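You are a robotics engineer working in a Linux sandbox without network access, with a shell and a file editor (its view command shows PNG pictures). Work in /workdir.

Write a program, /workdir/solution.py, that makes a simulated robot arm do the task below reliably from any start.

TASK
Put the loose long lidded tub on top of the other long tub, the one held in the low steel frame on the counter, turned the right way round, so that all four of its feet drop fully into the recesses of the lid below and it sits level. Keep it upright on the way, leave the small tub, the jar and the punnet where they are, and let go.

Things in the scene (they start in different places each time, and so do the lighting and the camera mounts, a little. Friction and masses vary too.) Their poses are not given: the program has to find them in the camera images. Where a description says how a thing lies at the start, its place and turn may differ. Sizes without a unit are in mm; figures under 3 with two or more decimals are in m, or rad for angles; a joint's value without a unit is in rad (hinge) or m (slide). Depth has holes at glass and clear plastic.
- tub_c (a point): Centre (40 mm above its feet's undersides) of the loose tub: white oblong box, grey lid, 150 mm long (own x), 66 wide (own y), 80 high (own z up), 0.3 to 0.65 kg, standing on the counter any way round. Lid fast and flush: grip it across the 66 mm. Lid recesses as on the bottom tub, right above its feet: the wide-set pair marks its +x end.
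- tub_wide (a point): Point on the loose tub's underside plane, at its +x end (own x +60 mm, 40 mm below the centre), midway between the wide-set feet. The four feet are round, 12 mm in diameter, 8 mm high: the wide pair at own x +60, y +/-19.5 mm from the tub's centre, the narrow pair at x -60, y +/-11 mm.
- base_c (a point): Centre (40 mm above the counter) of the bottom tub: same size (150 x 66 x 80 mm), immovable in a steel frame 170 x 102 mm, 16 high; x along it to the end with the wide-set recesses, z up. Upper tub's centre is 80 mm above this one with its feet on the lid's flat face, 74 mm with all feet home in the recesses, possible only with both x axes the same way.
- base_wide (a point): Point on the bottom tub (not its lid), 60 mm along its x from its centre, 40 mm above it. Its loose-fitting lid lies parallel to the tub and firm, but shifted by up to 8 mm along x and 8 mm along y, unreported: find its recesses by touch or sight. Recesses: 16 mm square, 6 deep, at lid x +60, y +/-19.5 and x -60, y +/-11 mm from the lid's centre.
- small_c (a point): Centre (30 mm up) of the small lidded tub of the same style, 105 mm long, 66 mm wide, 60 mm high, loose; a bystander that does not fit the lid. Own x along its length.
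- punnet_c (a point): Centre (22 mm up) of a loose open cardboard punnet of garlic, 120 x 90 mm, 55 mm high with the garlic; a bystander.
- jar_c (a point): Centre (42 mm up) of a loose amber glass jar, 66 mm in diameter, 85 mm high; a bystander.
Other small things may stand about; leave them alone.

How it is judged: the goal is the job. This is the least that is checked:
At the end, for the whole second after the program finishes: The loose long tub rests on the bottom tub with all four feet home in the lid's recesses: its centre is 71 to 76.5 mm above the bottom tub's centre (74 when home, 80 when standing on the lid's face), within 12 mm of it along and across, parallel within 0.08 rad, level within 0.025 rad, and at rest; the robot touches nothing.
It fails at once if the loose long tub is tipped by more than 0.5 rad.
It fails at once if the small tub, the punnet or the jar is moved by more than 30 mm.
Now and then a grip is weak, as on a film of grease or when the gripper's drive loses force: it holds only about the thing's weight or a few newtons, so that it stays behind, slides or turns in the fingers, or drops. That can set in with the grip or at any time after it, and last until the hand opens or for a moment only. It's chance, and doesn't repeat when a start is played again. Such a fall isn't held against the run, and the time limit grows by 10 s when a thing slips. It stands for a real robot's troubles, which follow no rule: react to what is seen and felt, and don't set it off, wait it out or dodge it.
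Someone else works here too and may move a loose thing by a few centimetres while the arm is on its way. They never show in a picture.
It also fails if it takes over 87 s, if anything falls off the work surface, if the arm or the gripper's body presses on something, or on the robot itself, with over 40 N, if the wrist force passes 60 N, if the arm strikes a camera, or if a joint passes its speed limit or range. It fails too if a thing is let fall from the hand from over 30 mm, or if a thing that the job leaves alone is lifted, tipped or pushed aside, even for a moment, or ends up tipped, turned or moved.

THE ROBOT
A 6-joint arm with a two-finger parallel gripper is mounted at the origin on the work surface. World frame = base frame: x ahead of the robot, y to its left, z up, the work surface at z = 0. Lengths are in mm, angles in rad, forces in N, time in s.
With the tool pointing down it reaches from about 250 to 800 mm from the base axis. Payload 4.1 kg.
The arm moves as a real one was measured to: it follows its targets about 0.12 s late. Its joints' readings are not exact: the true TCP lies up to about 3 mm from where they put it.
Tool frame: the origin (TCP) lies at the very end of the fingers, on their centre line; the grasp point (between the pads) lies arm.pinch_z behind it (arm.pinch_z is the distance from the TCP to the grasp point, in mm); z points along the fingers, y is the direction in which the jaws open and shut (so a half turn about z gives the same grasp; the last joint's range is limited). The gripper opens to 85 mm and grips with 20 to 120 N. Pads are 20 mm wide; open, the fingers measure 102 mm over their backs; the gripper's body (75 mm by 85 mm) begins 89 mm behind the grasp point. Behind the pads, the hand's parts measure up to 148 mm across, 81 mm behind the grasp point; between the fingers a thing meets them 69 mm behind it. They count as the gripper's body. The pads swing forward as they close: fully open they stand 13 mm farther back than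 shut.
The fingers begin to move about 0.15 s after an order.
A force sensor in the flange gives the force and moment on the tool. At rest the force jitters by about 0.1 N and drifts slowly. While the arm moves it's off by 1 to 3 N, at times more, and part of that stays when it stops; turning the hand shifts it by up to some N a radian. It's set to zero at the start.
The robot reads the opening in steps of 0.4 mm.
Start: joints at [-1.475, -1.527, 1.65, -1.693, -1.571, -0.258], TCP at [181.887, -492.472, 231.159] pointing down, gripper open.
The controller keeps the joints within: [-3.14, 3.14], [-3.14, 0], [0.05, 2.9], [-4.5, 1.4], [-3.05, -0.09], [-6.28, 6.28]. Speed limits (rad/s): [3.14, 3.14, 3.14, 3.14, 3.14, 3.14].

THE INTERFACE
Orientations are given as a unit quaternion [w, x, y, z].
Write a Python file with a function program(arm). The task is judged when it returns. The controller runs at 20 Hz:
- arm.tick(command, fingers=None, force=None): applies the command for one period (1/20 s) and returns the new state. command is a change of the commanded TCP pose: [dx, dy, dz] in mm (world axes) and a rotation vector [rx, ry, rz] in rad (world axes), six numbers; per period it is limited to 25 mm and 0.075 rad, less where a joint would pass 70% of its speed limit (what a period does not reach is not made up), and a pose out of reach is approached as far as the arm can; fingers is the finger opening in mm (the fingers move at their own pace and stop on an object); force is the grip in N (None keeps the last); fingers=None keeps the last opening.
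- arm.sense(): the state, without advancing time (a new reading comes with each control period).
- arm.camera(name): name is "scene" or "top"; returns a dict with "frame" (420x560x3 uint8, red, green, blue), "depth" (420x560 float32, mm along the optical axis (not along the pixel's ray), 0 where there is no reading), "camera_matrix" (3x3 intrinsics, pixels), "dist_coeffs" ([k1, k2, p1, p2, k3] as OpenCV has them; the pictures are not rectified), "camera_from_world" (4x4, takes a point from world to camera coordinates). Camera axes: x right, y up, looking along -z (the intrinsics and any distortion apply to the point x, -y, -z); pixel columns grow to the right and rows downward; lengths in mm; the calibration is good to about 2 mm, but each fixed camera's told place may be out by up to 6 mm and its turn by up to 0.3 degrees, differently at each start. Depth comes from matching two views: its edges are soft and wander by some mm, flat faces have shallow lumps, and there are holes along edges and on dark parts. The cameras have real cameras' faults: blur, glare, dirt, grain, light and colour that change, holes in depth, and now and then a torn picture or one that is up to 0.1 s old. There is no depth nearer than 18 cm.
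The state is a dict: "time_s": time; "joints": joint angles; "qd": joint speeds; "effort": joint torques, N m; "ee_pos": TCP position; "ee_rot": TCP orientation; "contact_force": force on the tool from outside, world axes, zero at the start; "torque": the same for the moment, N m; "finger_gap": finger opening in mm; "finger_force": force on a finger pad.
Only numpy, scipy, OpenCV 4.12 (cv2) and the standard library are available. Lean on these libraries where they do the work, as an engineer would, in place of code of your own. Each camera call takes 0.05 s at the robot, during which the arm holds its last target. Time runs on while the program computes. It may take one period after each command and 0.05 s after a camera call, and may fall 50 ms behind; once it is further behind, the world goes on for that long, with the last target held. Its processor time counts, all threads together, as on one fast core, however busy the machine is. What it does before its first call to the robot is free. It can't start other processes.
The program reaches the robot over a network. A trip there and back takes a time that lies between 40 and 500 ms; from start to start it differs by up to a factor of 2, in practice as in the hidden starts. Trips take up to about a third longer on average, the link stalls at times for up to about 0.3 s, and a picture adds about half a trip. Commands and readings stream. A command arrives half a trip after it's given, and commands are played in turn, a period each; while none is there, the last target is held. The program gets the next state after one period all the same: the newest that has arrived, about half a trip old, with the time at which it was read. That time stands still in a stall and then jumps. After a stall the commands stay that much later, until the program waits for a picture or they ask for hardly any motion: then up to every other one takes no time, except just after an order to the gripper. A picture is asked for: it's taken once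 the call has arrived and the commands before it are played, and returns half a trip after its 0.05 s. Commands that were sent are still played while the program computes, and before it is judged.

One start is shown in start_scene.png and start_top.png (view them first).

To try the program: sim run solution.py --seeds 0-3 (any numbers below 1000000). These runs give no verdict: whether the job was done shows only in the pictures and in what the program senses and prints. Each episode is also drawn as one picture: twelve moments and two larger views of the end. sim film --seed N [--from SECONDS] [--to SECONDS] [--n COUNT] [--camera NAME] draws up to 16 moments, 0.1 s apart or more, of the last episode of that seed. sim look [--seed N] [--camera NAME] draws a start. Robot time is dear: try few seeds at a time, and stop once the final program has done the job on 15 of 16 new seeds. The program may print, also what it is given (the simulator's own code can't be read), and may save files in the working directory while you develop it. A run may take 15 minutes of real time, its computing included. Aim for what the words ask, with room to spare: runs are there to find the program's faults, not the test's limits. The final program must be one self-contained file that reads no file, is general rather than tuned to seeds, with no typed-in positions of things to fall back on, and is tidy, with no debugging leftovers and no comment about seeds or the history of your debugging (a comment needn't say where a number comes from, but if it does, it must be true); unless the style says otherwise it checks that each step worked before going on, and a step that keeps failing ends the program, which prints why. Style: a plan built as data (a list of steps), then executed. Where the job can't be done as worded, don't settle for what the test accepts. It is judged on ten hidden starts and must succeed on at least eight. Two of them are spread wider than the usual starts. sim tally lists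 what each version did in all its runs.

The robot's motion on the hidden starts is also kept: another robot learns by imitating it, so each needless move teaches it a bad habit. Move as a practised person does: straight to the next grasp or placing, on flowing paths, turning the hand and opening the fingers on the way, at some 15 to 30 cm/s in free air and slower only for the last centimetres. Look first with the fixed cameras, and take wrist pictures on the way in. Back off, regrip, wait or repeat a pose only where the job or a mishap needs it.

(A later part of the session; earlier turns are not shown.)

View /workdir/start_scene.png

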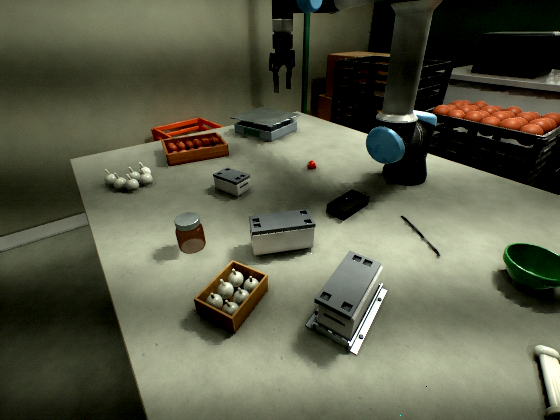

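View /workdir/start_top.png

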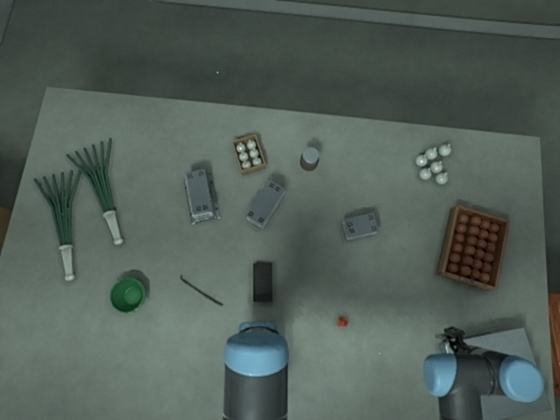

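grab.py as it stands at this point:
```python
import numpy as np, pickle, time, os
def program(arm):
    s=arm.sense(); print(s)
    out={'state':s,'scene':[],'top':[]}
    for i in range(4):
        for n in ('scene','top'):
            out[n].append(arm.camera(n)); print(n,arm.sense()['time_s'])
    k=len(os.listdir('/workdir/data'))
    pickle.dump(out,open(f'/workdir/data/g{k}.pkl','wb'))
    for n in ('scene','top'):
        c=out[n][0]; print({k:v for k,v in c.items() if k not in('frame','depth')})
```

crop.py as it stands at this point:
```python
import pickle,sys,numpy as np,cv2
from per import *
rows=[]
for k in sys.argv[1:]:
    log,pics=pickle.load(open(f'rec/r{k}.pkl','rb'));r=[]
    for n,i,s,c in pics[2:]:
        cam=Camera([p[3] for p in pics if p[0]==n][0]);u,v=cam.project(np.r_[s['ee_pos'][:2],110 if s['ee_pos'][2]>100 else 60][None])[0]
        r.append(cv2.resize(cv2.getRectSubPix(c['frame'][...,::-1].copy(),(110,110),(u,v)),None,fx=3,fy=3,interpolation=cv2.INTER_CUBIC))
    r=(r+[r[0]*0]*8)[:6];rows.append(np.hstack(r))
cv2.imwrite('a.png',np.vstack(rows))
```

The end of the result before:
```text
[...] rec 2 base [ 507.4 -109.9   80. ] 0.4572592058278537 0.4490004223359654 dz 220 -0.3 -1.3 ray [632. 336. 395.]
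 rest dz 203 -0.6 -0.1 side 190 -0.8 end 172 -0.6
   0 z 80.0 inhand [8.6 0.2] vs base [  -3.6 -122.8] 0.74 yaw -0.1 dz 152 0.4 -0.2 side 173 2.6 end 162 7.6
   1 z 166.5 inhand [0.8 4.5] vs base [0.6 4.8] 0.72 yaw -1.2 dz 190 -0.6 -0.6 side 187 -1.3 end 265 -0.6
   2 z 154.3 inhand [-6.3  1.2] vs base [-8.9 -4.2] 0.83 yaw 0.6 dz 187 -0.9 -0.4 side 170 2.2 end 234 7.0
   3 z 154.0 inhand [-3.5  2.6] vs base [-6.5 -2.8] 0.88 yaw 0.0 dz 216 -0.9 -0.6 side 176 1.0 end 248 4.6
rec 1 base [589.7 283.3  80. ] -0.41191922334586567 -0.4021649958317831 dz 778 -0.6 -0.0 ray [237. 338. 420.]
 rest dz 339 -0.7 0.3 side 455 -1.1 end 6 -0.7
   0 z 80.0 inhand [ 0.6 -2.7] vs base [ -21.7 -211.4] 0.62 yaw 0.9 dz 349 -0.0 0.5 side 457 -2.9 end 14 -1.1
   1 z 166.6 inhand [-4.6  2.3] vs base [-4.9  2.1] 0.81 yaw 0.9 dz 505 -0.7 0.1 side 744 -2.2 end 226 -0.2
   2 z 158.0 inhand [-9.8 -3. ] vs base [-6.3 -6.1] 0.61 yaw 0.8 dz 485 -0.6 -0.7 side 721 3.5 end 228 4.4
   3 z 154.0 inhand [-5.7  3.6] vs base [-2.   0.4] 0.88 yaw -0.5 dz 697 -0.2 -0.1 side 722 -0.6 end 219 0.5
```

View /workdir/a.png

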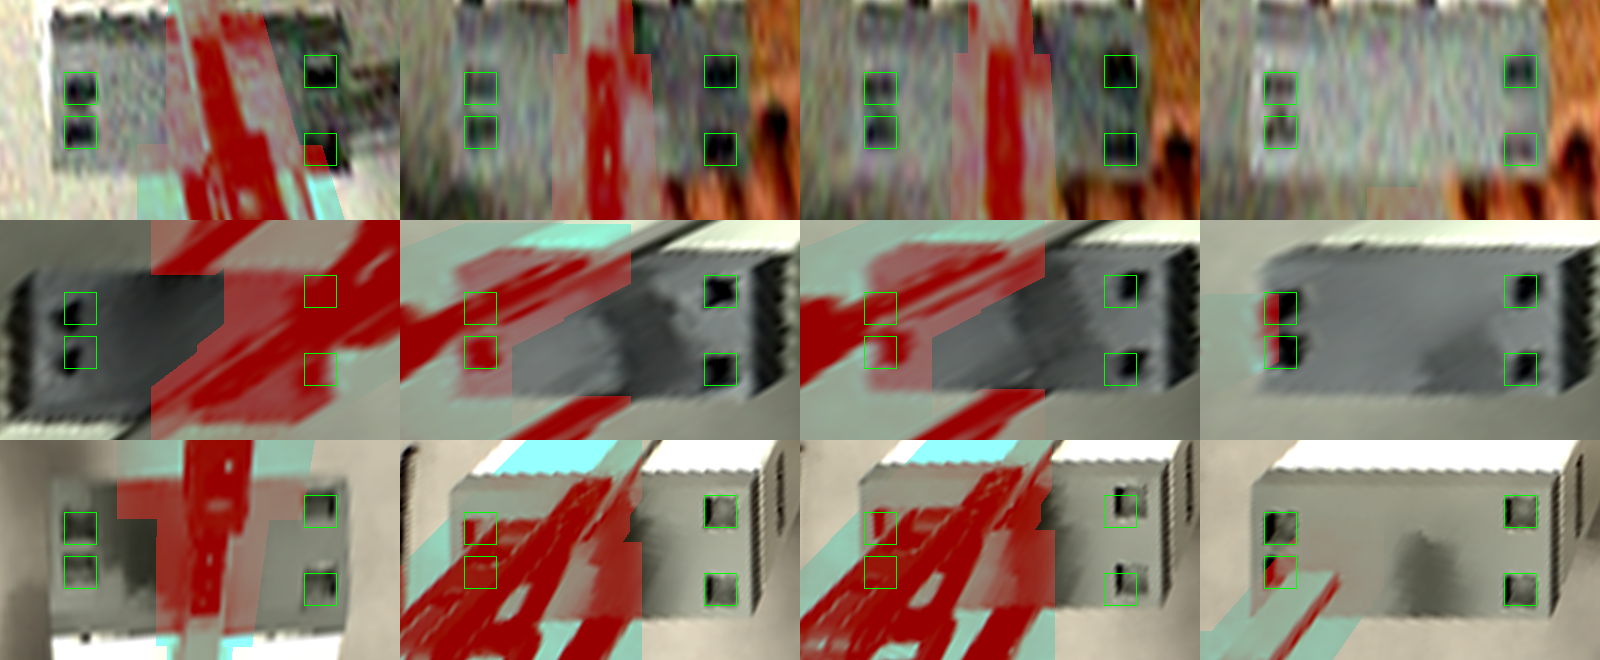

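```bash
cd /workdir; cat > solution.py <<'E'
"""Stack the loose long tub on the framed one, its four feet home in the lid's recesses.

Both lids are found by their recess pattern in the two fixed cameras. Over the
bottom tub the scene camera measures the tub in the hand, so that camera and arm
errors cancel, and the last millimetres go by touch. PLAN, at the end, lists the
steps. Units: mm, rad, N, s.
"""
from dataclasses import dataclass
from typing import Callable, Optional

import cv2
import numpy as np
from scipy import ndimage, optimize
from scipy.spatial.transform import Rotation

cv2.setNumThreads(1)

# The tubs.
LENGTH, WIDTH, HEIGHT = 150.0, 66.0, 80.0
RECESSES = np.array([[60, 19.5, 0], [60, -19.5, 0], [-60, 11, 0], [-60, -11, 0]])
RECESS_HALF, RECESS_DEPTH = 8.0, 6.0
WALL_INSET = 0.7           # the walls show this far inside the lid's outline
GOOD_MATCH = 0.6           # correlation from which a recess pattern counts as seen

# The robot.
PERIOD = 0.05
REACH = (250.0, 800.0)
WRIST_RANGE = 5.9          # of the last joint, with a margin
OPEN, SHUT, GRIP_FORCE = 85.0, 45.0, 35.0
FINGER_THICKNESS = 8.5
HAND_BOXES = np.array([    # generous boxes round fingers, links and body, in the tool frame
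    [[-16, -58, -75], [16, -26, 0]], [[-16, 26, -75], [16, 58, 0]],
    [[-23, -76, -130], [23, -20, -62]], [[-23, 20, -130], [23, 76, -62]],
    [[-42, -45, -400], [42, 45, -82]]], float)

# The motion.
FAST, MEDIUM, SLOW, TURN_RATE = 270.0, 130.0, 45.0, 1.3
GRASP_DEPTH = 25.0         # grasp point below the lid
LOOK_GAP = 30.0            # TCP above the lid when looking at a standing tub
CARRY_GAP, ALIGN_GAP, TOUCH_GAP = 40.0, 22.0, 2.5   # feet above the bottom lid
TOUCH_FORCE, BUMP_FORCE = 6.0, 25.0

UP = np.array([0.0, 0.0, 1.0])
TOOL_DOWN = Rotation.from_rotvec([np.pi, 0, 0])


class StepFailed(Exception):
    """A step did not have the outcome it checks for."""


# ------------------------------------------------------------------ geometry

def turn(yaw):
    return Rotation.from_rotvec(yaw * UP)


def lean(normal):
    """The least rotation that takes 'up' to the given direction."""
    return Rotation.align_vectors([normal], [UP])[0]


def wrap(angle, period=2 * np.pi):
    return (angle + period / 2) % period - period / 2


@dataclass
class Pose:
    """A rigid pose. A lid's lies in the middle of its face, x towards the wide-set recesses."""
    pos: np.ndarray
    rot: Rotation

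    @property
    def yaw(self):
        x = self.rot.apply([1, 0, 0])
        return np.arctan2(x[1], x[0])

    def __mul__(self, other):
        return Pose(self.world(other.pos), self.rot * other.rot)

    def inv(self):
        return Pose(self.local(np.zeros(3)), self.rot.inv())

    def local(self, points):
        return (points - self.pos) @ self.rot.as_matrix()

    def world(self, points):
        return points @ self.rot.as_matrix().T + self.pos

    def moved(self, x=0.0, y=0.0, z=0.0, yaw=0.0):
        """Shifted along and turned about its own axes."""
        return self * Pose(np.array([x, y, z]), turn(yaw))

    def at_height(self, z):
        return Pose(np.array([*self.pos[:2], z]), self.rot)


def midway(a, b):
    return Pose((a.pos + b.pos) / 2, Rotation.concatenate([a.rot, b.rot]).mean())


def beyond_outline(lid, points):
    """How far the points lie outside a lid's outline (negative inside)."""
    return (abs(lid.local(points)[..., :2]) - [LENGTH / 2, WIDTH / 2]).max(-1)


def in_reach(points):
    radius = np.hypot(points[:, 0], points[:, 1])
    return (radius > REACH[0] - 50) & (radius < REACH[1] + 80) & (points[:, 0] > 0)


def fit_plane(points, band):
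    """(a, b, c) of the plane z = a x + b y + c that most points lie within band of."""
    design = np.c_[points[:, :2], np.ones(len(points))]
    trios = np.random.default_rng(0).integers(len(points), size=(60, 3))
    trials = (np.linalg.pinv(design[trios]) @ points[trios, 2:])[..., 0]
    plane = trials[(abs(trials @ design.T - points[:, 2]) < band).sum(1).argmax()]
    for _ in range(3):
        inliers = abs(design @ plane - points[:, 2]) < band
        plane = np.linalg.lstsq(design[inliers], points[inliers, 2], rcond=None)[0]
    return plane


# ---------------------------------------------------------------- perception

class Camera:
    """A fixed camera, its told pose levelled against the counter it sees."""

    def __init__(self, shot):
        self.matrix, self.distortion = shot["camera_matrix"], shot["dist_coeffs"]
        rows, cols = shot["depth"].shape
        pixels = np.dstack(np.meshgrid(np.arange(cols), np.arange(rows))).astype(np.float32)
        flat = cv2.undistortPoints(pixels.reshape(-1, 1, 2), self.matrix, self.distortion)
        told = np.linalg.inv(shot["camera_from_world"])
        self.axes, self.origin = told[:3, :3] * [1, -1, -1], told[:3, 3]
        self.rays = np.dstack([flat.reshape(rows, cols, 2), np.ones((rows, cols))]) @ self.axes.T

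        points = View(self, shot).points[::7]
        a, b, c = fit_plane(points[in_reach(points) & (abs(points[:, 2]) < 25)], 5.0)
        level = lean([-a, -b, 1.0]).inv()
        origin = self.origin - UP * np.dot([a, b, c], [*self.origin[:2], 1.0])
        self.correct(Pose(origin - level.apply(self.origin), level))

    def correct(self, change):
        rotation = change.rot.as_matrix()
        self.origin = change.world(self.origin)
        self.axes, self.rays = rotation @ self.axes, self.rays @ rotation.T

    def project(self, points):
        local = (points.reshape(-1, 3) - self.origin) @ self.axes
        pixels, _ = cv2.projectPoints(local, np.zeros(3), np.zeros(3), self.matrix, self.distortion)
        return pixels.reshape(*points.shape[:-1], 2)


class View:
    """One picture, as grey values and world points, and where the hand was in it."""

    def __init__(self, camera, shot, tool=None):
        self.camera, self.tool = camera, tool
        self.grey = shot["frame"].astype(np.float32).mean(2)
        self.cloud = camera.origin + camera.rays * shot["depth"][..., None]
        self.valid = shot["depth"] > 0
        self.points = self.cloud[self.valid]

    def clear(self, points):
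        """Which points lie neither in the hand nor behind it."""
        if self.tool is None:
            return np.ones(points.shape[:-1], bool)
        start = self.tool.local(points)[..., None, None, :]
        crossings = (HAND_BOXES - start) / (self.tool.local(self.camera.origin) - start + 1e-9)
        enter, leave = crossings.min(-2).max(-1), crossings.max(-2).min(-1)
        return ~(np.maximum(enter, 0) < leave).any(-1)

    def near(self, pose, half_size):
        """The unhidden points in a box round a pose, in that pose's frame."""
        points = self.points[abs(self.points[:, 2] - pose.pos[2]) < np.linalg.norm(half_size)]
        points = points[(abs(pose.local(points)) < half_size).all(1)]
        return pose.local(points[self.clear(points)])

    def standing(self, low, high):
        """Points within reach between two heights, without the smear along depth edges."""
        height = self.cloud[..., 2].astype(np.float32)
        steady = cv2.morphologyEx(height, cv2.MORPH_GRADIENT, np.ones((3, 3), np.uint8)) < 16
        points = self.cloud[self.valid & steady & (height > low) & (height < high)]
        return points[in_reach(points)]


def lid_outlines(points, count, cell=4.0):
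    """The likeliest poses, up to a half turn, of a long lid in the points' plan view."""
    if len(points) < 50:
        return []
    corner = points[:, :2].min(0) - 10 * cell
    index = np.round((points[:, :2] - corner) / cell).astype(int)
    plan = np.zeros(index.max(0)[::-1] + 10, np.float32)
    plan[index[:, 1], index[:, 0]] = 1
    plan = cv2.morphologyEx(plan, cv2.MORPH_CLOSE, np.ones((3, 3), np.uint8))
    x, y = np.meshgrid(*[np.arange(-25, 26) * cell] * 2)
    yaws = np.arange(0, np.pi, np.pi / 30)
    scores = []
    for yaw in yaws:
        outside = beyond_outline(Pose(np.zeros(3), turn(yaw)), np.dstack([x, y, 0 * x]))
        face, rim = outside < 0, (outside > 3) & (outside < 15)
        kernel = (face / face.sum() - 0.7 * rim / rim.sum()).astype(np.float32)
        scores.append(cv2.filter2D(plan, -1, kernel, borderType=cv2.BORDER_CONSTANT))
    best, which = np.max(scores, 0), np.argmax(scores, 0)
    found = []
    for _ in range(count):
        _, score, _, (col, row) = cv2.minMaxLoc(best)
        if score < 0.35:
            break
        centre = corner + cell * np.array([col, row])
        found.append(Pose(np.array([*centre, HEIGHT]), turn(yaws[which[row, col]])))
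        cv2.circle(best, (col, row), int(0.9 * WIDTH / cell), 0, -1)
    return found


class RecessPattern:
    """Fits the four dark recesses of a lid, as one view shows them."""

    X, Y = 90, 48              # the pattern is drawn on a 1 mm grid of this half size
    BLUR = 0.65                # pixels

    def __init__(self, view, guess):
        self.view = view
        sight = -guess.local(view.camera.origin)
        opening = self.squares(np.zeros(3))
        walls = opening * (1 - self.squares(RECESS_DEPTH * sight / abs(sight[2])))
        pixels = view.camera.project(guess.world(np.array([[0.0, 0, 0], [1, 0, 0], [0, 1, 0]])))
        spread = np.dstack(np.meshgrid(*[np.arange(-14.0, 15)] * 2)) @ (pixels[1:] - pixels[0])
        blur = np.exp(-0.5 * (spread ** 2).sum(2) / self.BLUR ** 2)
        self.layers = [cv2.filter2D(layer, -1, blur / blur.sum()) for layer in (opening, walls)]

    def squares(self, shift):
        def band(half_size, middle):
            return np.clip(RECESS_HALF + 0.5 - abs(np.arange(-half_size, half_size + 1) - middle), 0, 1)
        return sum(np.outer(band(self.Y, y), band(self.X, x)) for x, y, _ in RECESSES - shift)

    def search(self, guess, yaws, span=12):
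        """The best pose within span of the guess, on a 2 mm grid."""
        x, y = np.meshgrid(np.arange(-72.0 - span, 73 + span, 2), np.arange(-30.0 - span, 31 + span, 2))
        inner = np.s_[span // 2:-span // 2, span // 2:-span // 2]
        template = -sum(self.layers)[self.Y - 30:self.Y + 31:2, self.X - 72:self.X + 73:2].astype(np.float32)
        found = []
        for yaw in yaws:
            lid = guess.moved(yaw=yaw)
            spots = lid.world(np.dstack([x, y, 0 * x]))
            pixels = self.view.camera.project(spots).astype(np.float32)
            image = cv2.remap(self.view.grey, pixels, None, cv2.INTER_LINEAR)
            mask = (abs(x[inner]) > 40) & self.view.clear(spots[inner])
            # A closing fills the recesses in; dividing by it removes shadows and bright walls.
            image = cv2.GaussianBlur(image, (0, 0), 1.0) + 10
            image /= cv2.morphologyEx(image, cv2.MORPH_CLOSE, np.ones((13, 13), np.uint8))
            scores = cv2.matchTemplate(image, template, cv2.TM_CCOEFF_NORMED, mask=mask.astype(np.float32))
            _, score, _, (col, row) = cv2.minMaxLoc(np.nan_to_num(scores, posinf=0, neginf=0))
            found.append((score, lid.moved(2 * col - span, 2 * row - span)))
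        return max(found, key=lambda item: item[0])[1]

    def end_pixels(self, lid):
        """Lid coordinates and grey values of the unhidden pixels round the recesses."""
        camera = self.view.camera
        corners = camera.project(lid.world(RECESSES * [1.3, 3.2, 0])).clip(0).astype(int)
        (left, top), (right, bottom) = corners.min(0), corners.max(0) + 2
        rays = camera.rays[top:bottom, left:right].reshape(-1, 3) @ lid.rot.as_matrix()
        eye = lid.local(camera.origin)
        spots = eye - rays * eye[2] / rays[:, 2:]
        keep = (abs(abs(spots[:, 0]) - 57) < 15) & (abs(spots[:, 1]) < 30) & self.view.clear(lid.world(spots))
        return spots[keep, :2], self.view.grey[top:bottom, left:right].ravel()[keep]

    def refine(self, lid, free_yaw):
        """Sub-pixel fit: the pose, and the correlation reached."""
        spots, grey = self.end_pixels(lid)
        if len(spots) < 30:
            return lid, 0.0
        ends = np.c_[spots[:, 0] > 0, spots[:, 0] < 0]
        shading = np.c_[ends, ends * spots[:, :1], ends * spots[:, 1:]]
        shading_fit = np.linalg.pinv(shading)
        contrast = grey - shading @ (shading_fit @ grey)
        yaw_per_mm = free_yaw / RECESSES[0, 0]

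        def misfit(step):
            cos, sin = np.cos(step[2] * yaw_per_mm), np.sin(step[2] * yaw_per_mm)
            x, y = ((spots - step[:2]) @ [[cos, -sin], [sin, cos]]).T
            dark = -np.column_stack([ndimage.map_coordinates(layer, [y + self.Y, x + self.X], order=1)
                                     for layer in self.layers])
            dark -= shading @ (shading_fit @ dark)
            return dark @ optimize.nnls(dark, contrast)[0] - contrast

        fit = optimize.least_squares(misfit, np.zeros(3), lambda step: optimize.approx_fprime(step, misfit, 0.2),
                                     bounds=(-4, 4), xtol=1e-2, max_nfev=10)
        match = np.sqrt(max(0.0, 1 - fit.fun.var() / (contrast.var() + 1e-9)))
        return lid.moved(*fit.x[:2], yaw=fit.x[2] * yaw_per_mm), match


def read_lid(view, guess, yaws=(0.0,)):
    """A lid's pose near a guess, and its match; with several yaws to try, the yaw is fitted too."""
    pattern = RecessPattern(view, guess)
    lid = pattern.search(guess, yaws)
    for _ in range(2):
        lid, match = pattern.refine(lid, len(yaws) > 1)
    return lid, match


def read_either_way(view, outline):
    """read_lid for an outline whose wide end is not known."""
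    fits = [read_lid(view, outline.moved(yaw=half), (-0.06, 0.0, 0.06)) for half in (0, np.pi)]
    return max(fits, key=lambda fit: fit[1])


def on_face(view, guess, reach, may_roll):
    """The guess, put on the lid face that depth shows within reach of it; small changes count as noise."""
    points = view.near(guess, [LENGTH / 2 - 10, WIDTH / 2 - 11, reach])
    if len(points) < 30:
        return None
    a, b, c = fit_plane(points, 2.5)
    face = points[abs(points[:, 2] - points[:, :2] @ [a, b] - c) < 2.5]
    a, b = a * (abs(a) > 0.035), b * (may_roll and abs(b) > 0.08)
    c = np.mean(face[:, 2] - face[:, :2] @ [a, b])
    return guess * Pose(UP * c * (abs(c) > 2.2), lean([-a, -b, 1.0]))


def wall_readings(view, lid):
    """(direction, offset, deviation) of the tub's walls that face the camera, in the lid's frame."""
    sight = lid.local(view.camera.origin)
    facing = sight[:2] / np.linalg.norm(sight[:2])
    half = np.array([LENGTH, WIDTH]) / 2 - WALL_INSET
    points = view.near(lid.moved(z=-HEIGHT / 2), [*(half + 12), 24])
    readings = []
    for axis in (0, 1):
        offsets = points[:, axis] - half[axis] * np.sign(facing[axis])
        offsets = offsets[(abs(offsets) < 12) & (abs(points[:, 1 - axis]) < half[1 - axis] - 12)]
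        if abs(facing[axis]) > 0.35 and len(offsets) > 30:
            readings.append((np.eye(2)[axis], np.median(offsets), 0.4 / abs(facing[axis])))
    return readings


def measure_raised_tub(view, guess):
    """The lid pose of a tub that is held or stacked, or None if it is not there.

    The recesses fix it across the line of sight, the walls' depth along it.
    """
    lid = on_face(view, guess, 55, may_roll=False)
    if lid is None:
        return None
    seen, match = read_lid(view, lid)
    along = lid.local(view.camera.origin)[:2]
    along /= np.linalg.norm(along)
    across = np.array([-along[1], along[0]])
    for _ in range(2):
        readings = wall_readings(view, lid)
        if not readings:
            return None
        readings += [(direction, 0.0, 6.0) for direction in np.eye(2)]
        if match > GOOD_MATCH:
            offset = lid.local(seen.pos)[:2]
            readings += [(across, across @ offset, 0.5), (along, along @ offset, 2.5)]
        directions, offsets, deviations = map(np.array, zip(*readings))
        lid = lid.moved(*np.linalg.lstsq(directions / deviations[:, None], offsets / deviations, rcond=None)[0])
    return lid


def frame_ledge(view, lid):
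    """How far a tub's foot stands out from its walls, or None if hidden: the steel frame shows so."""
    outside, height = beyond_outline(lid, view.points), view.points[:, 2]
    close = (outside > -15) & (outside < 22)
    foot, wall = close & (height > 5) & (height < 16), close & (height > 25) & (height < 50)
    if min(foot.sum(), wall.sum()) < 20:
        return None
    return np.median(outside[foot]) - np.median(outside[wall])


def split_difference(pairs):
    """Planar corrections for two cameras that make their poses of the same lids meet halfway."""
    if not pairs:
        return [Pose(np.zeros(3), turn(0))] * 2
    first, second = (np.vstack([lid.world(RECESSES) for lid in lids]) for lids in zip(*pairs))
    yaw = Rotation.align_vectors(second - second.mean(0), first - first.mean(0))[0].as_rotvec()[2]
    middle = (first.mean(0) + second.mean(0)) / 2
    return [Pose(middle - turn(half).apply(points.mean(0)), turn(half))
            for points, half in ((first, yaw / 2), (second, -yaw / 2))]


# -------------------------------------------------------------------- motion

class Hand:
    """Moves the tool. Targets are kept as (x, y, z, lean about x, lean about y, unwrapped yaw)."""

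    def __init__(self, arm):
        self.arm, self.state = arm, arm.sense()
        self.target = np.array([*self.sensed.pos, 0, 0, self.sensed.yaw])

    @property
    def sensed(self):
        return Pose(np.array(self.state["ee_pos"]), Rotation.from_quat(self.state["ee_rot"], scalar_first=True))

    @property
    def commanded(self):
        return self.as_pose(self.target)

    @property
    def force(self):
        return np.array(self.state["contact_force"])

    @property
    def gap(self):
        return self.state["finger_gap"]

    @staticmethod
    def as_pose(target):
        return Pose(target[:3].copy(), Rotation.from_rotvec([*target[3:5], 0]) * turn(target[5]) * TOOL_DOWN)

    def as_target(self, pose):
        """The pose as a target, reached by the shorter turn if the last joint's range allows."""
        tilt = lean(pose.rot.apply(-UP))
        spin = wrap(Pose(pose.pos, tilt.inv() * pose.rot).yaw - self.target[5])
        swing = np.arctan2(pose.pos[1], pose.pos[0]) - np.arctan2(self.target[1], self.target[0])
        wrist = self.state["joints"][5] + swing - spin
        if abs(wrist) > WRIST_RANGE:
            spin += 2 * np.pi * np.sign(wrist)
        return np.array([*pose.pos, *tilt.as_rotvec()[:2], self.target[5] + spin])

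    def tick(self, change=np.zeros(6), **gripper):
        old, new = self.commanded, self.as_pose(self.target + change)
        self.state = self.arm.tick(np.r_[new.pos - old.pos, (new.rot * old.rot.inv()).as_rotvec()], **gripper)
        self.target = self.target + change

    def shift(self, offset):
        self.tick(np.r_[offset, 0, 0, 0])

    def glide(self, route, blend, trouble=lambda: None, **gripper):
        """Pass through (pose, speed) waypoints, with corners and ends rounded over blend seconds."""
        targets, times = [self.target], [0.0]
        for pose, speed in route:
            targets.append(self.as_target(pose))
            leg = targets[-1] - targets[-2]
            times.append(times[-1] + max(np.linalg.norm(leg[:3]) / speed, np.linalg.norm(leg[3:]) / TURN_RATE, 1e-3))
        window = np.hanning(round(blend / PERIOD) + 2)[1:-1]
        clock = np.arange(1 - len(window), times[-1] / PERIOD + len(window)) * PERIOD
        path = np.column_stack([np.convolve(np.interp(clock, times, axis), window / window.sum(), "valid")
                                for axis in np.transpose(targets)])
        for change in np.diff(path, axis=0):
            self.tick(change, **gripper)
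            if np.linalg.norm(self.force) > BUMP_FORCE and self.force @ change[:3] < 0:
                self.shift(np.clip(self.sensed.pos - self.target[:3], -14, 14))
                raise StepFailed("the hand ran into something")
            reason = trouble()
            if reason:
                for share in (0.8, 0.6, 0.4, 0.2):
                    self.tick(share * change)
                raise StepFailed(reason)

    def wait_for(self, condition, seconds):
        for _ in range(round(seconds / PERIOD)):
            if condition():
                return True
            self.tick()
        return condition()

    def arrive(self, within):
        """Wait for the arm to catch up; if it stops short, go on from where it is."""
        def there():
            error = self.commanded.inv() * self.sensed
            return np.linalg.norm(error.pos) < within and error.rot.magnitude() < 0.01
        if not self.wait_for(there, 1.5):
            self.target = self.as_target(self.sensed)

    def press_down(self, lowest, free):
        """Creep down until the force exceeds its free value by TOUCH_FORCE, or to the lowest height.

        The target never leads the last reading by much, which bounds the force on a slow link.
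        """
        for _ in range(round(10 / PERIOD)):
            height = self.sensed.pos[2]
            if self.force[2] - free[2] > TOUCH_FORCE:
                self.shift(UP * max(0.0, height - 0.8 - self.target[2]))
                return True
            if height < lowest + 0.5:
                break
            lead = height - self.target[2]
            self.shift(-UP * np.clip(0.3 * (2.8 - lead), 0, np.clip(self.target[2] - lowest, 0, 0.4)))
        return False


# ------------------------------------------------------------------- the job

class Job:
    """What is known of the scene, and the steps of the plan."""

    def __init__(self, arm):
        self.arm, self.hand = arm, Hand(arm)
        self.cameras = {}
        self.base = self.tub = None    # lid poses
        self.grip = None               # the held tub's lid in the tool frame
        self.obstacles = None          # points of other things that fingers could hit
        self.free_force = None         # force reading with the tub hanging free
        self.misses = 0                # times the feet came down beside the recesses

    def look(self, name="scene"):
        shot = self.arm.camera(name)
        self.hand.state = self.arm.sense()
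        return View(self.cameras[name], shot, self.hand.sensed)

    def holding(self):
        return abs(self.hand.gap - WIDTH) < 8

    def dropped(self):
        return None if self.holding() else "the tub slipped out of the fingers"

    def feet_gap(self, lid):
        """Height of the tub's feet over the bottom lid's face: -RECESS_DEPTH when home."""
        return lid.pos[2] - HEIGHT - self.base.pos[2]

    def over_base(self, gap):
        """The tool pose that holds the feet gap above the bottom lid, over their recesses."""
        return self.base.moved(z=HEIGHT + gap) * self.grip.inv()

    def grasp_pose(self, shift=0.0):
        """The tool pose across the tub, whichever of its two turns is nearer."""
        half_turn = np.pi * (abs(wrap(self.tub.yaw - self.hand.target[5])) > np.pi / 2)
        pose = self.tub.moved(x=shift, z=-GRASP_DEPTH - self.arm.pinch_z, yaw=half_turn)
        return Pose(pose.pos, pose.rot * TOOL_DOWN)

    def roomiest_grasp(self):
        """The shift along the tub and the opening that keep the fingers clear of its neighbours."""
        x, y, z = self.tub.local(self.obstacles).T
        beside = (z > -GRASP_DEPTH - self.arm.pinch_z) & (beyond_outline(self.tub, self.obstacles) > 7)

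        def crowding(choice):
            shift, opening = choice
            return max(3, np.sum(beside & (abs(x - shift) < 18) & (abs(y) < opening / 2 + FINGER_THICKNESS + 7)))
        return min([(shift, opening) for shift in (0, 15, -15, 30, -30) for opening in (OPEN, OPEN - 7)], key=crowding)

    def survey(self):
        """Find both long lids, bring the cameras into agreement, and tell which tub is framed."""
        shots = {name: self.arm.camera(name) for name in ("top", "scene")}
        self.cameras = {name: Camera(shot) for name, shot in shots.items()}
        views = [View(self.cameras[name], shot) for name, shot in shots.items()]
        sightings = []
        for outline in lid_outlines(views[0].standing(HEIGHT - 10, HEIGHT + 6), 6):
            fits = [read_either_way(view, outline) for view in views]
            best, match = max(fits, key=lambda fit: fit[1])
            if match > GOOD_MATCH + 0.15 and all(beyond_outline(other, best.pos) > 0 for other, _ in sightings):
                agreeing = [lid if score > GOOD_MATCH and abs(wrap(lid.yaw - best.yaw)) < 0.05 else None
                            for lid, score in fits]
                sightings.append((best, agreeing))
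            if len(sightings) == 2:
                break
        else:
            raise StepFailed(f"saw {len(sightings)} of the two long tubs")

        changes = split_difference([lids for _, lids in sightings if all(lids)])
        for camera, change in zip(self.cameras.values(), changes):
            camera.correct(change)
        top, scene = (View(self.cameras[name], shot) for name, shot in shots.items())
        lids = []
        for _, seen in sightings:
            seen = [change * lid for change, lid in zip(changes, seen) if lid]
            lids.append(midway(seen[0], seen[-1]))

        undecided = 2.5                # a frame's ledge is about 6 mm, a free tub has none
        ledges = [frame_ledge(scene, lid) for lid in lids]
        ledges = [undecided if ledge is None else ledge for ledge in ledges]
        if abs(ledges[0] - ledges[1]) < 1.5:
            raise StepFailed("cannot tell which tub stands in the frame")
        self.tub, self.base = (lids[i] for i in np.argsort(ledges))
        others = top.standing(30, HEIGHT + 20)
        self.obstacles = others[beyond_outline(self.tub, others) > 7]

    def approach(self):
        """Bring the open hand over the tub, turning on the way."""
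        here, over = self.hand.commanded, self.grasp_pose().at_height(self.tub.pos[2] + LOOK_GAP)
        distance = np.linalg.norm((over.pos - here.pos)[:2])
        travel = over.pos[2] + min(40.0, distance / 4)
        self.hand.glide([(here.at_height(max(here.pos[2], travel)), MEDIUM), (over.at_height(travel), FAST),
                         (over, FAST)], 0.6, fingers=OPEN)

    def find_tub(self, radius=170.0, camera="scene"):
        """See where the loose tub stands now: it may have been moved, or dropped."""
        view = self.look(camera)
        points = view.standing(HEIGHT - 12, 2 * HEIGHT + 25)
        points = points[np.linalg.norm((points - self.tub.pos)[:, :2], axis=1) < radius]
        on_base_lid = (beyond_outline(self.base, points) < 8) & (points[:, 2] < HEIGHT + 15)
        points = points[~on_base_lid & view.clear(points)]
        for outline in [self.tub] + lid_outlines(points, 3):
            inside = points[beyond_outline(outline, points) < -8]
            if len(inside) < 30:
                continue
            if np.median(inside[:, 2]) > 1.5 * HEIGHT:
                outline = outline.at_height(2 * HEIGHT)
            face = on_face(view, outline, 35, may_roll=True)
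            lid, match = read_either_way(view, face) if face else (None, 0.0)
            if match > GOOD_MATCH + 0.1:
                self.tub = lid
                others = view.standing(30, HEIGHT + 10)
                self.obstacles = np.vstack([self.obstacles, others[beyond_outline(lid, others) > 10]])
                if not REACH[0] < np.linalg.norm(lid.pos[:2]) < REACH[1]:
                    raise StepFailed("the loose tub is out of reach")
                return
        raise StepFailed("the loose tub is not to be seen")

    def grasp(self):
        hand = self.hand
        shift, opening = self.roomiest_grasp()
        pose = self.grasp_pose(shift)
        entry = pose.moved(z=-GRASP_DEPTH - self.arm.pinch_z - 12)
        hand.glide([(entry, MEDIUM), (pose, MEDIUM)], 0.35, fingers=opening)
        hand.tick(fingers=SHUT, force=GRIP_FORCE)
        hand.wait_for(lambda: hand.state["finger_force"] > GRIP_FORCE / 2 or hand.gap < WIDTH - 8, 1.5)
        hand.tick()
        if not self.holding():
            raise StepFailed(f"the fingers stopped at {hand.gap:.0f} mm, not on the tub's width")
        # Closing centres and squares the tub between the pads.
        lid = hand.sensed.inv() * self.tub
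        self.grip = Pose(lid.pos * [1, 0, 1], turn(np.pi * (abs(lid.yaw) > np.pi / 2)) * TOOL_DOWN)
        self.misses = 0

    def carry(self):
        """Lift the tub and swing it over the bottom one, wide end to wide end."""
        here = self.hand.commanded
        stacked = self.feet_gap(self.tub) > -2 * RECESS_DEPTH
        cruise, end = (self.over_base(gap) for gap in ((10.0, 10.0) if stacked else (CARRY_GAP, ALIGN_GAP)))
        speed = MEDIUM if stacked else FAST
        self.hand.glide([(here.at_height(cruise.pos[2]), 0.8 * speed), (cruise, speed), (end, MEDIUM)],
                        0.6, self.dropped)

    def align(self):
        """Measure how the tub sits in the hand, and bring its feet just over the recesses."""
        hand = self.hand
        hand.arrive(2.0)
        for _ in range(3):
            view = self.look()
            lid = measure_raised_tub(view, hand.sensed * self.grip)
            if lid or not self.holding():
                break
        if not lid or not self.holding():
            raise StepFailed(self.dropped() or "the tub in the hand is not to be seen")
        self.grip = hand.sensed.inv() * lid
        here, goal = hand.commanded, self.over_base(TOUCH_GAP)
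        sideways = np.linalg.norm((goal.pos - here.pos)[:2]) + LENGTH / 2 * (goal.rot * here.rot.inv()).magnitude()
        route = [(self.over_base(TOUCH_GAP + 3), SLOW), (goal, SLOW / 2)]
        if self.feet_gap(lid) < TOUCH_GAP + 3:
            raised = goal.pos[2] + sideways / 4
            route = [(here.at_height(raised), SLOW), (goal.at_height(raised), SLOW), (goal, SLOW / 2)]
        hand.glide(route, 0.3, self.dropped)
        if not self.misses:
            self.free_force = hand.force

    def lower(self):
        """Lower the tub by touch; true if its feet went into the recesses."""
        self.hand.press_down(self.over_base(-RECESS_DEPTH - 2).pos[2], self.free_force)
        if not self.holding():
            raise StepFailed(self.dropped())
        return self.feet_gap(self.hand.sensed * self.grip) < -RECESS_DEPTH / 2

    def feel_for_recesses(self):
        """Slide the feet over the lid on a widening spiral until they drop or catch."""
        hand = self.hand
        centre, height = hand.target[:2].copy(), hand.target[2]
        pitch, widest, speed = 2.8, 7.0, 6.0
        hand.wait_for(lambda: False, 0.3)
        for distance in np.arange(0, np.pi * widest ** 2 / pitch, speed * PERIOD):
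            angle = np.sqrt(4 * np.pi * distance / pitch)
            point = centre + pitch * angle / (2 * np.pi) * np.array([np.cos(angle), np.sin(angle)])
            hand.shift(np.r_[point, height] - hand.target[:3])
            load = hand.force - self.free_force
            if load[2] < TOUCH_FORCE / 3 or np.linalg.norm(load[:2]) > BUMP_FORCE / 2 or not self.holding():
                found = Pose(np.r_[hand.sensed.pos[:2], height], hand.commanded.rot)
                hand.glide([(found, SLOW)], 0.15)
                return

    def seat(self):
        if self.lower():
            return
        self.misses += 1
        if self.misses == 1:
            raise StepFailed("the feet came down on the lid's face")
        self.feel_for_recesses()
        if not self.lower():
            print("seat: the feet do not feel home; letting go to look")

    def release(self):
        """Open, and rise clear of the tub."""
        hand = self.hand
        self.tub = hand.sensed * self.grip
        hand.tick(fingers=OPEN)
        if not hand.wait_for(lambda: hand.gap > WIDTH + 6, 2.0):
            raise StepFailed("the fingers do not open")
        hand.glide([(hand.commanded.at_height(self.base.pos[2] + HEIGHT + LOOK_GAP), MEDIUM)], 0.4)

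    def verify(self):
        """Both ends of the upper lid must lie lower than they would on the bottom lid's face."""
        view, home = self.look(), self.base.moved(z=HEIGHT - RECESS_DEPTH)
        points = view.near(home, [LENGTH / 2 - 10, WIDTH / 2 - 11, 25])
        ends = [points[side * points[:, 0] > 20, 2] for side in (1, -1)]
        heights = [np.median(end) for end in ends if len(end) > 10]
        if not heights:
            raise StepFailed("the tub is not on the bottom tub")
        if max(np.abs(heights)) > RECESS_DEPTH / 2 - 0.5:
            raise StepFailed(f"the tub sits {max(heights):.1f} mm high")
        print("done: the tub sits home")

    def back_off(self):
        """Open and rise out of a grasp that did not take."""
        self.hand.tick(fingers=OPEN)
        self.hand.wait_for(lambda: self.hand.gap > WIDTH + 6, 2.0)
        self.hand.glide([(self.hand.commanded.at_height(self.tub.pos[2] + LOOK_GAP), MEDIUM)], 0.4)

    def search(self):
        """Look for the tub all round; if the hand hides it, raise the hand and use both cameras."""
        self.hand.tick(fingers=OPEN)
        self.tub = Pose(self.hand.sensed.pos, self.tub.rot).at_height(HEIGHT)
        for camera, rise in (("scene", 0), ("scene", 90), ("top", 0)):
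            if rise:
                self.hand.glide([(self.hand.commanded.at_height(self.hand.target[2] + rise), FAST)], 0.4)
            try:
                return self.find_tub(radius=400.0, camera=camera)
            except StepFailed as failure:
                reason = failure
        raise reason

    def after_mishap(self):
        """Name of the step to go on with after a failure with the tub in hand."""
        if self.holding():
            return None
        self.search()
        return "approach"

    def fetch_again(self):
        self.search()
        return "approach"

    def grasp_again(self):
        self.back_off()
        return "find tub"

    def align_again(self):
        return self.after_mishap() or "align"

    def pick_up_again(self):
        self.search()
        return "grasp"


# ------------------------------------------------------------------ the plan

@dataclass(frozen=True)
class Step:
    name: str
    action: Callable                    # raises StepFailed if its check fails
    recover: Optional[Callable] = None  # may name the step to go on with; otherwise this one is repeated
    tries: int = 4


PLAN = [
    Step("survey", Job.survey),
    Step("approach", Job.approach, tries=1),
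    Step("find tub", Job.find_tub, Job.fetch_again),
    Step("grasp", Job.grasp, Job.grasp_again),
    Step("carry", Job.carry, Job.after_mishap),
    Step("align", Job.align, Job.after_mishap),
    Step("seat", Job.seat, Job.align_again),
    Step("release", Job.release),
    Step("verify", Job.verify, Job.pick_up_again),
]


def program(arm):
    job = Job(arm)
    names = [step.name for step in PLAN]
    failures = dict.fromkeys(names, 0)
    index = 0
    while index < len(PLAN):
        step = PLAN[index]
        try:
            step.action(job)
            index += 1
        except StepFailed as failure:
            failures[step.name] += 1
            print(f"{step.name}: {failure}")
            if failures[step.name] >= step.tries:
                print(f"giving up: '{step.name}' keeps failing")
                return
            try:
                resume = step.recover(job) if step.recover else None
            except StepFailed as reason:
                print(f"giving up: {reason}")
                return
            index = names.index(resume or step.name)
E
cat > t5.py <<'E'
import pickle,sys,time,glob
import solution as S
from solution import *
class A:
    pinch_z=18.8
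    def __init__(s,st,sh):s.st=st;s.sh=sh
    def sense(s):return s.st
    def camera(s,n):return s.sh[n]
_r=S.read_either_way
def r2(v,o):
    f=[read_lid(v,o.moved(yaw=h),(-.06,0,.06)) for h in(0,np.pi)];print('    m',o.pos.round(),sorted(round(float(x[1]),2) for x in f),end='');return max(f,key=lambda x:x[1])
S.read_either_way=r2
for k in range(6):
    g=pickle.load(open(f'data/g{k}.pkl','rb'));a=A(g['state'],{n:g[n][1] for n in('top','scene')});j=Job(a);t=time.time();j.survey();t=time.time()-t
    print();V={n:j.look(n) for n in('top','scene')}
    print(k,round(t,2),j.base.pos.round(1),j.tub.pos.round(1),j.roomiest_grasp(),[round(frame_ledge(V['scene'],l),1) for l in(j.base,j.tub)])
    for l in(j.base,j.tub):print('   ',[(l.local((f:=read_lid(v,l,(-.01,0,.01)))[0].pos)[:2].round(1),round(60*wrap(f[0].yaw-l.yaw),1)) for v in V.values()])
    print('    walls',[(d,round(o,1)) for d,o,_ in wall_readings(V['scene'],j.tub)])
    T=j.tub;j.tub=T.moved(25,-20,0,.3);t=time.time();j.find_tub();print('\n    find',round(time.time()-t,2),T.local(j.tub.pos).round(1),j.roomiest_grasp())
for k in(0,2,1):
    log,pics=pickle.load(open(f'rec/r{k}.pkl','rb'))
    a=A(log[0][3],{n:c for n,i,s,c in pics[:2]});j=Job(a);j.survey()
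    sc=[x for x in pics if x[0]=='scene'][1:];a.st=sc[0][2];a.sh['scene']=sc[0][3];j.find_tub();print()
    a.st=sc[1][2];j.look();lid=j.hand.sensed.inv()*j.tub
    j.grip=Pose(lid.pos * [1, 0, 1], turn(np.pi * (abs(lid.yaw) > np.pi / 2)) * TOOL_DOWN)
    for n,i,s,c in sc[2:4]:
        a.st=s;a.sh['scene']=c;v=j.look();g=j.hand.sensed*j.grip;t=time.time();l=measure_raised_tub(v,g);f=read_lid(v,g)
        print(k,round(time.time()-t,2),'vs base',j.base.local(l.pos).round(1),'guess',j.base.local(g.pos).round(1),'recess',j.base.local(f[0].pos).round(1),round(f[1],2),(l.rot*g.rot.inv()).magnitude())
    a.st=sc[4][2];a.sh['scene']=sc[4][3]
    try:j.verify()
    except StepFailed as e:print(e)
    j.tub=j.base;j.find_tub();print('\n stacked',j.base.local(j.tub.pos).round(1))
E
python3 t5.py | sed 's/np.float64//g;s/array//g'
```

```text
    m [594. 282.  80.] [0.22, 0.94]    m [594. 282.  80.] [0.29, 0.91]    m [470. 102.  80.] [0.23, 0.94]    m [470. 102.  80.] [0.37, 0.9]
0 0.4 [592.1 283.   80. ] [468.9 104.9  80. ] (0, 85.0) [(5.4), (-1.3)]
    [(([ 0. , -0.1]), (0.2)), (([-0.1,  0.1]), (-0.2))]
    [(([ 0.1, -0. ]), (0.0)), (([-0.,  0.]), (-0.0))]
    walls [(([0., 1.]), (0.7))]
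    m [465. 137.  80.] [0.35, 0.6]    m [470. 110.  80.] [0.36, 0.9]
    find 0.16 [-0.1  0.1  0. ] (0, 85.0)
    m [ 588. -175.   80.] [0.37, 0.95]    m [ 588. -175.   80.] [0.34, 0.93]    m [520. -47.  80.] [0.25, 0.95]    m [520. -47.  80.] [0.34, 0.95]
1 0.35 [523.2 -45.8  80. ] [ 593.5 -173.    80. ] (0, 85.0) [(6.4), (-1.6)]
    [(([-0. ,  0.2]), (0.1)), (([ 0. , -0.2]), (-0.1))]
    [(([ 0. , -0.2]), (0.0)), (([-0. ,  0.2]), (-0.0))]
    walls [(([1., 0.]), (-0.2)), (([0., 1.]), (-0.5))]
    m [ 616. -196.   80.] [0.32, 0.56]    m [ 595. -169.   80.] [0.32, 0.94]
    find 0.15 [-0.1  0.2  0. ] (0, 85.0)
    m [ 537. -281.   80.] [0.2, 0.95]    m [ 537. -281.   80.] [0.33, 0.89]    m [537. -69.  80.] [0.39, 0.89]    m [537. -69.  80.] [0.33, 0.94]
2 0.3 [ 536. -278.   80.] [535.6 -67.9  80. ] (0, 85.0) [(7.4), (-1.0)]
    [(([0.1, 0.1]), (-0.2)), (([-0. , -0.1]), (0.2))]
    [(([-0. , -0.1]), (-0.1)), (([-0. ,  0.2]), (0.1))]
    walls [(([0., 1.]), (0.1))]
    m [ 538. -100.   80.] [0.34, 0.37]    m [541. -64.  80.] [0.32, 0.94]
    find 0.15 [0.  0.2 0. ] (0, 85.0)
    m [ 560. -213.   80.] [0.33, 0.95]    m [ 560. -213.   80.] [0.32, 0.93]    m [ 500. -105.   80.] [0.37, 0.95]    m [ 500. -105.   80.] [0.39, 0.91]
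3 0.35 [ 506. -108.   80.] [ 564.1 -215.8   80. ] (0, 85.0) [(5.1), (-0.9)]
    [(([-0.1, -0. ]), (-0.2)), (([ 0.2, -0. ]), (0.2))]
    [(([-0.1, -0. ]), (-0.1)), (([0.2, 0. ]), (0.1))]
    walls [(([1., 0.]), (-0.3)), (([0., 1.]), (0.1))]
    m [ 533. -208.   80.] [0.0, 0.7]    m [ 569. -208.   80.] [0.36, 0.93]
    find 0.15 [ 0.1 -0.   0. ] (0, 85.0)
    m [569. 193.  80.] [0.3, 0.92]    m [569. 193.  80.] [0.3, 0.92]    m [473.  -3.  80.] [0.36, 0.91]    m [473.  -3.  80.] [0.43, 0.88]
4 0.35 [575.8 198.   80. ] [4.74e+02 1.00e-01 8.00e+01] (0, 85.0) [(5.8), (-1.3)]
    [(([0. , 0.2]), (0.0)), (([-0. , -0.1]), (-0.0))]
    [(([-0. ,  0.2]), (0.1)), (([-0. , -0.2]), (-0.1))]
    walls [(([0., 1.]), (0.1))]
    m [465.  31.  80.] [0.52, 0.6]    m [482.   1.  80.] [0.43, 0.88]
    find 0.15 [-0.  -0.2  0. ] (0, 85.0)
    m [ 469. -300.   80.] [0.27, 0.94]    m [ 469. -300.   80.] [0.34, 0.81]    m [609. 152.  80.] [0.29, 0.94]    m [609. 152.  80.] [0.25, 0.87]
5 0.37 [ 478.8 -301.6   80. ] [610.9 155.   80. ] (0, 85.0) [(7.0), (-0.4)]
    [(([0.1, 0.2]), (-0.4)), (([-0.1, -0.2]), (0.5))]
    [(([-0.2, -0. ]), (-0.1)), (([0.2, 0. ]), (0.1))]
    walls [(([1., 0.]), (1.1))]
    m [643. 160.  80.] [0.25, 0.28]    m [613. 158.  80.] [0.26, 0.87]
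    find 0.18 [0.2 0.  0. ] (0, 85.0)
    m [ 540. -281.   80.] [0.23, 0.95]    m [ 540. -281.   80.] [0.39, 0.88]    m [536. -69.  80.] [0.42, 0.89]    m [536. -69.  80.] [0.35, 0.94]    m [536. -68.  80.] [0.34, 0.94]
0 0.04 vs base [-0.3  0.2 86.9] guess [-0.6 -0.5 86.9] recess [-0.3  1.4 86.9] 0.88 0.0
0 0.04 vs base [ 0.2 -3.4 79.9] guess [-0.3 -4.8 79.9] recess [ 0.1 -2.5 79.9] 0.88 0.0
the tub sits 6.1 mm high
    m [ 536. -278.  160.] [0.39, 0.88]
 stacked [-0.1 -2.8 80. ]
    m [ 559. -214.   80.] [0.34, 0.95]    m [ 559. -214.   80.] [0.37, 0.93]    m [ 499. -106.   80.] [0.34, 0.95]    m [ 499. -106.   80.] [0.26, 0.92]    m [ 564. -216.   80.] [0.36, 0.91]
2 0.04 vs base [ 0.6  4.1 86.5] guess [ 0.9  0.1 86.5] recess [ 1.3  4.7 86.5] 0.9 0.0
2 0.04 vs base [-1.2 -1.1 74.3] guess [-1.6 -5.5 74.3] recess [-2.  -1.4 74.3] 0.91 0.0
done: the tub sits home
    m [ 506. -108.  154.] [0.25, 0.93]
 stacked [-3.  -1.7 73.8]
    m [590. 284.  80.] [0.24, 0.93]    m [590. 284.  80.] [0.3, 0.92]    m [470. 100.  80.] [0.23, 0.93]    m [470. 100.  80.] [0.37, 0.9]    m [469. 104.  80.] [0.31, 0.87]
1 0.07 vs base [-5.   1.1 86.6] guess [-0.1  0.3 86.6] recess [-4.9  1.9 86.6] 0.89 0.0
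1 0.07 vs base [-1.6 -1.5 78. ] guess [ 3.7 -2.5 78. ] recess [-1.3 -0.8 78. ] 0.89 0.0
done: the tub sits home
    m [592. 283. 154.] [0.47, 0.91]
 stacked [-2.   0.6 74. ]
```

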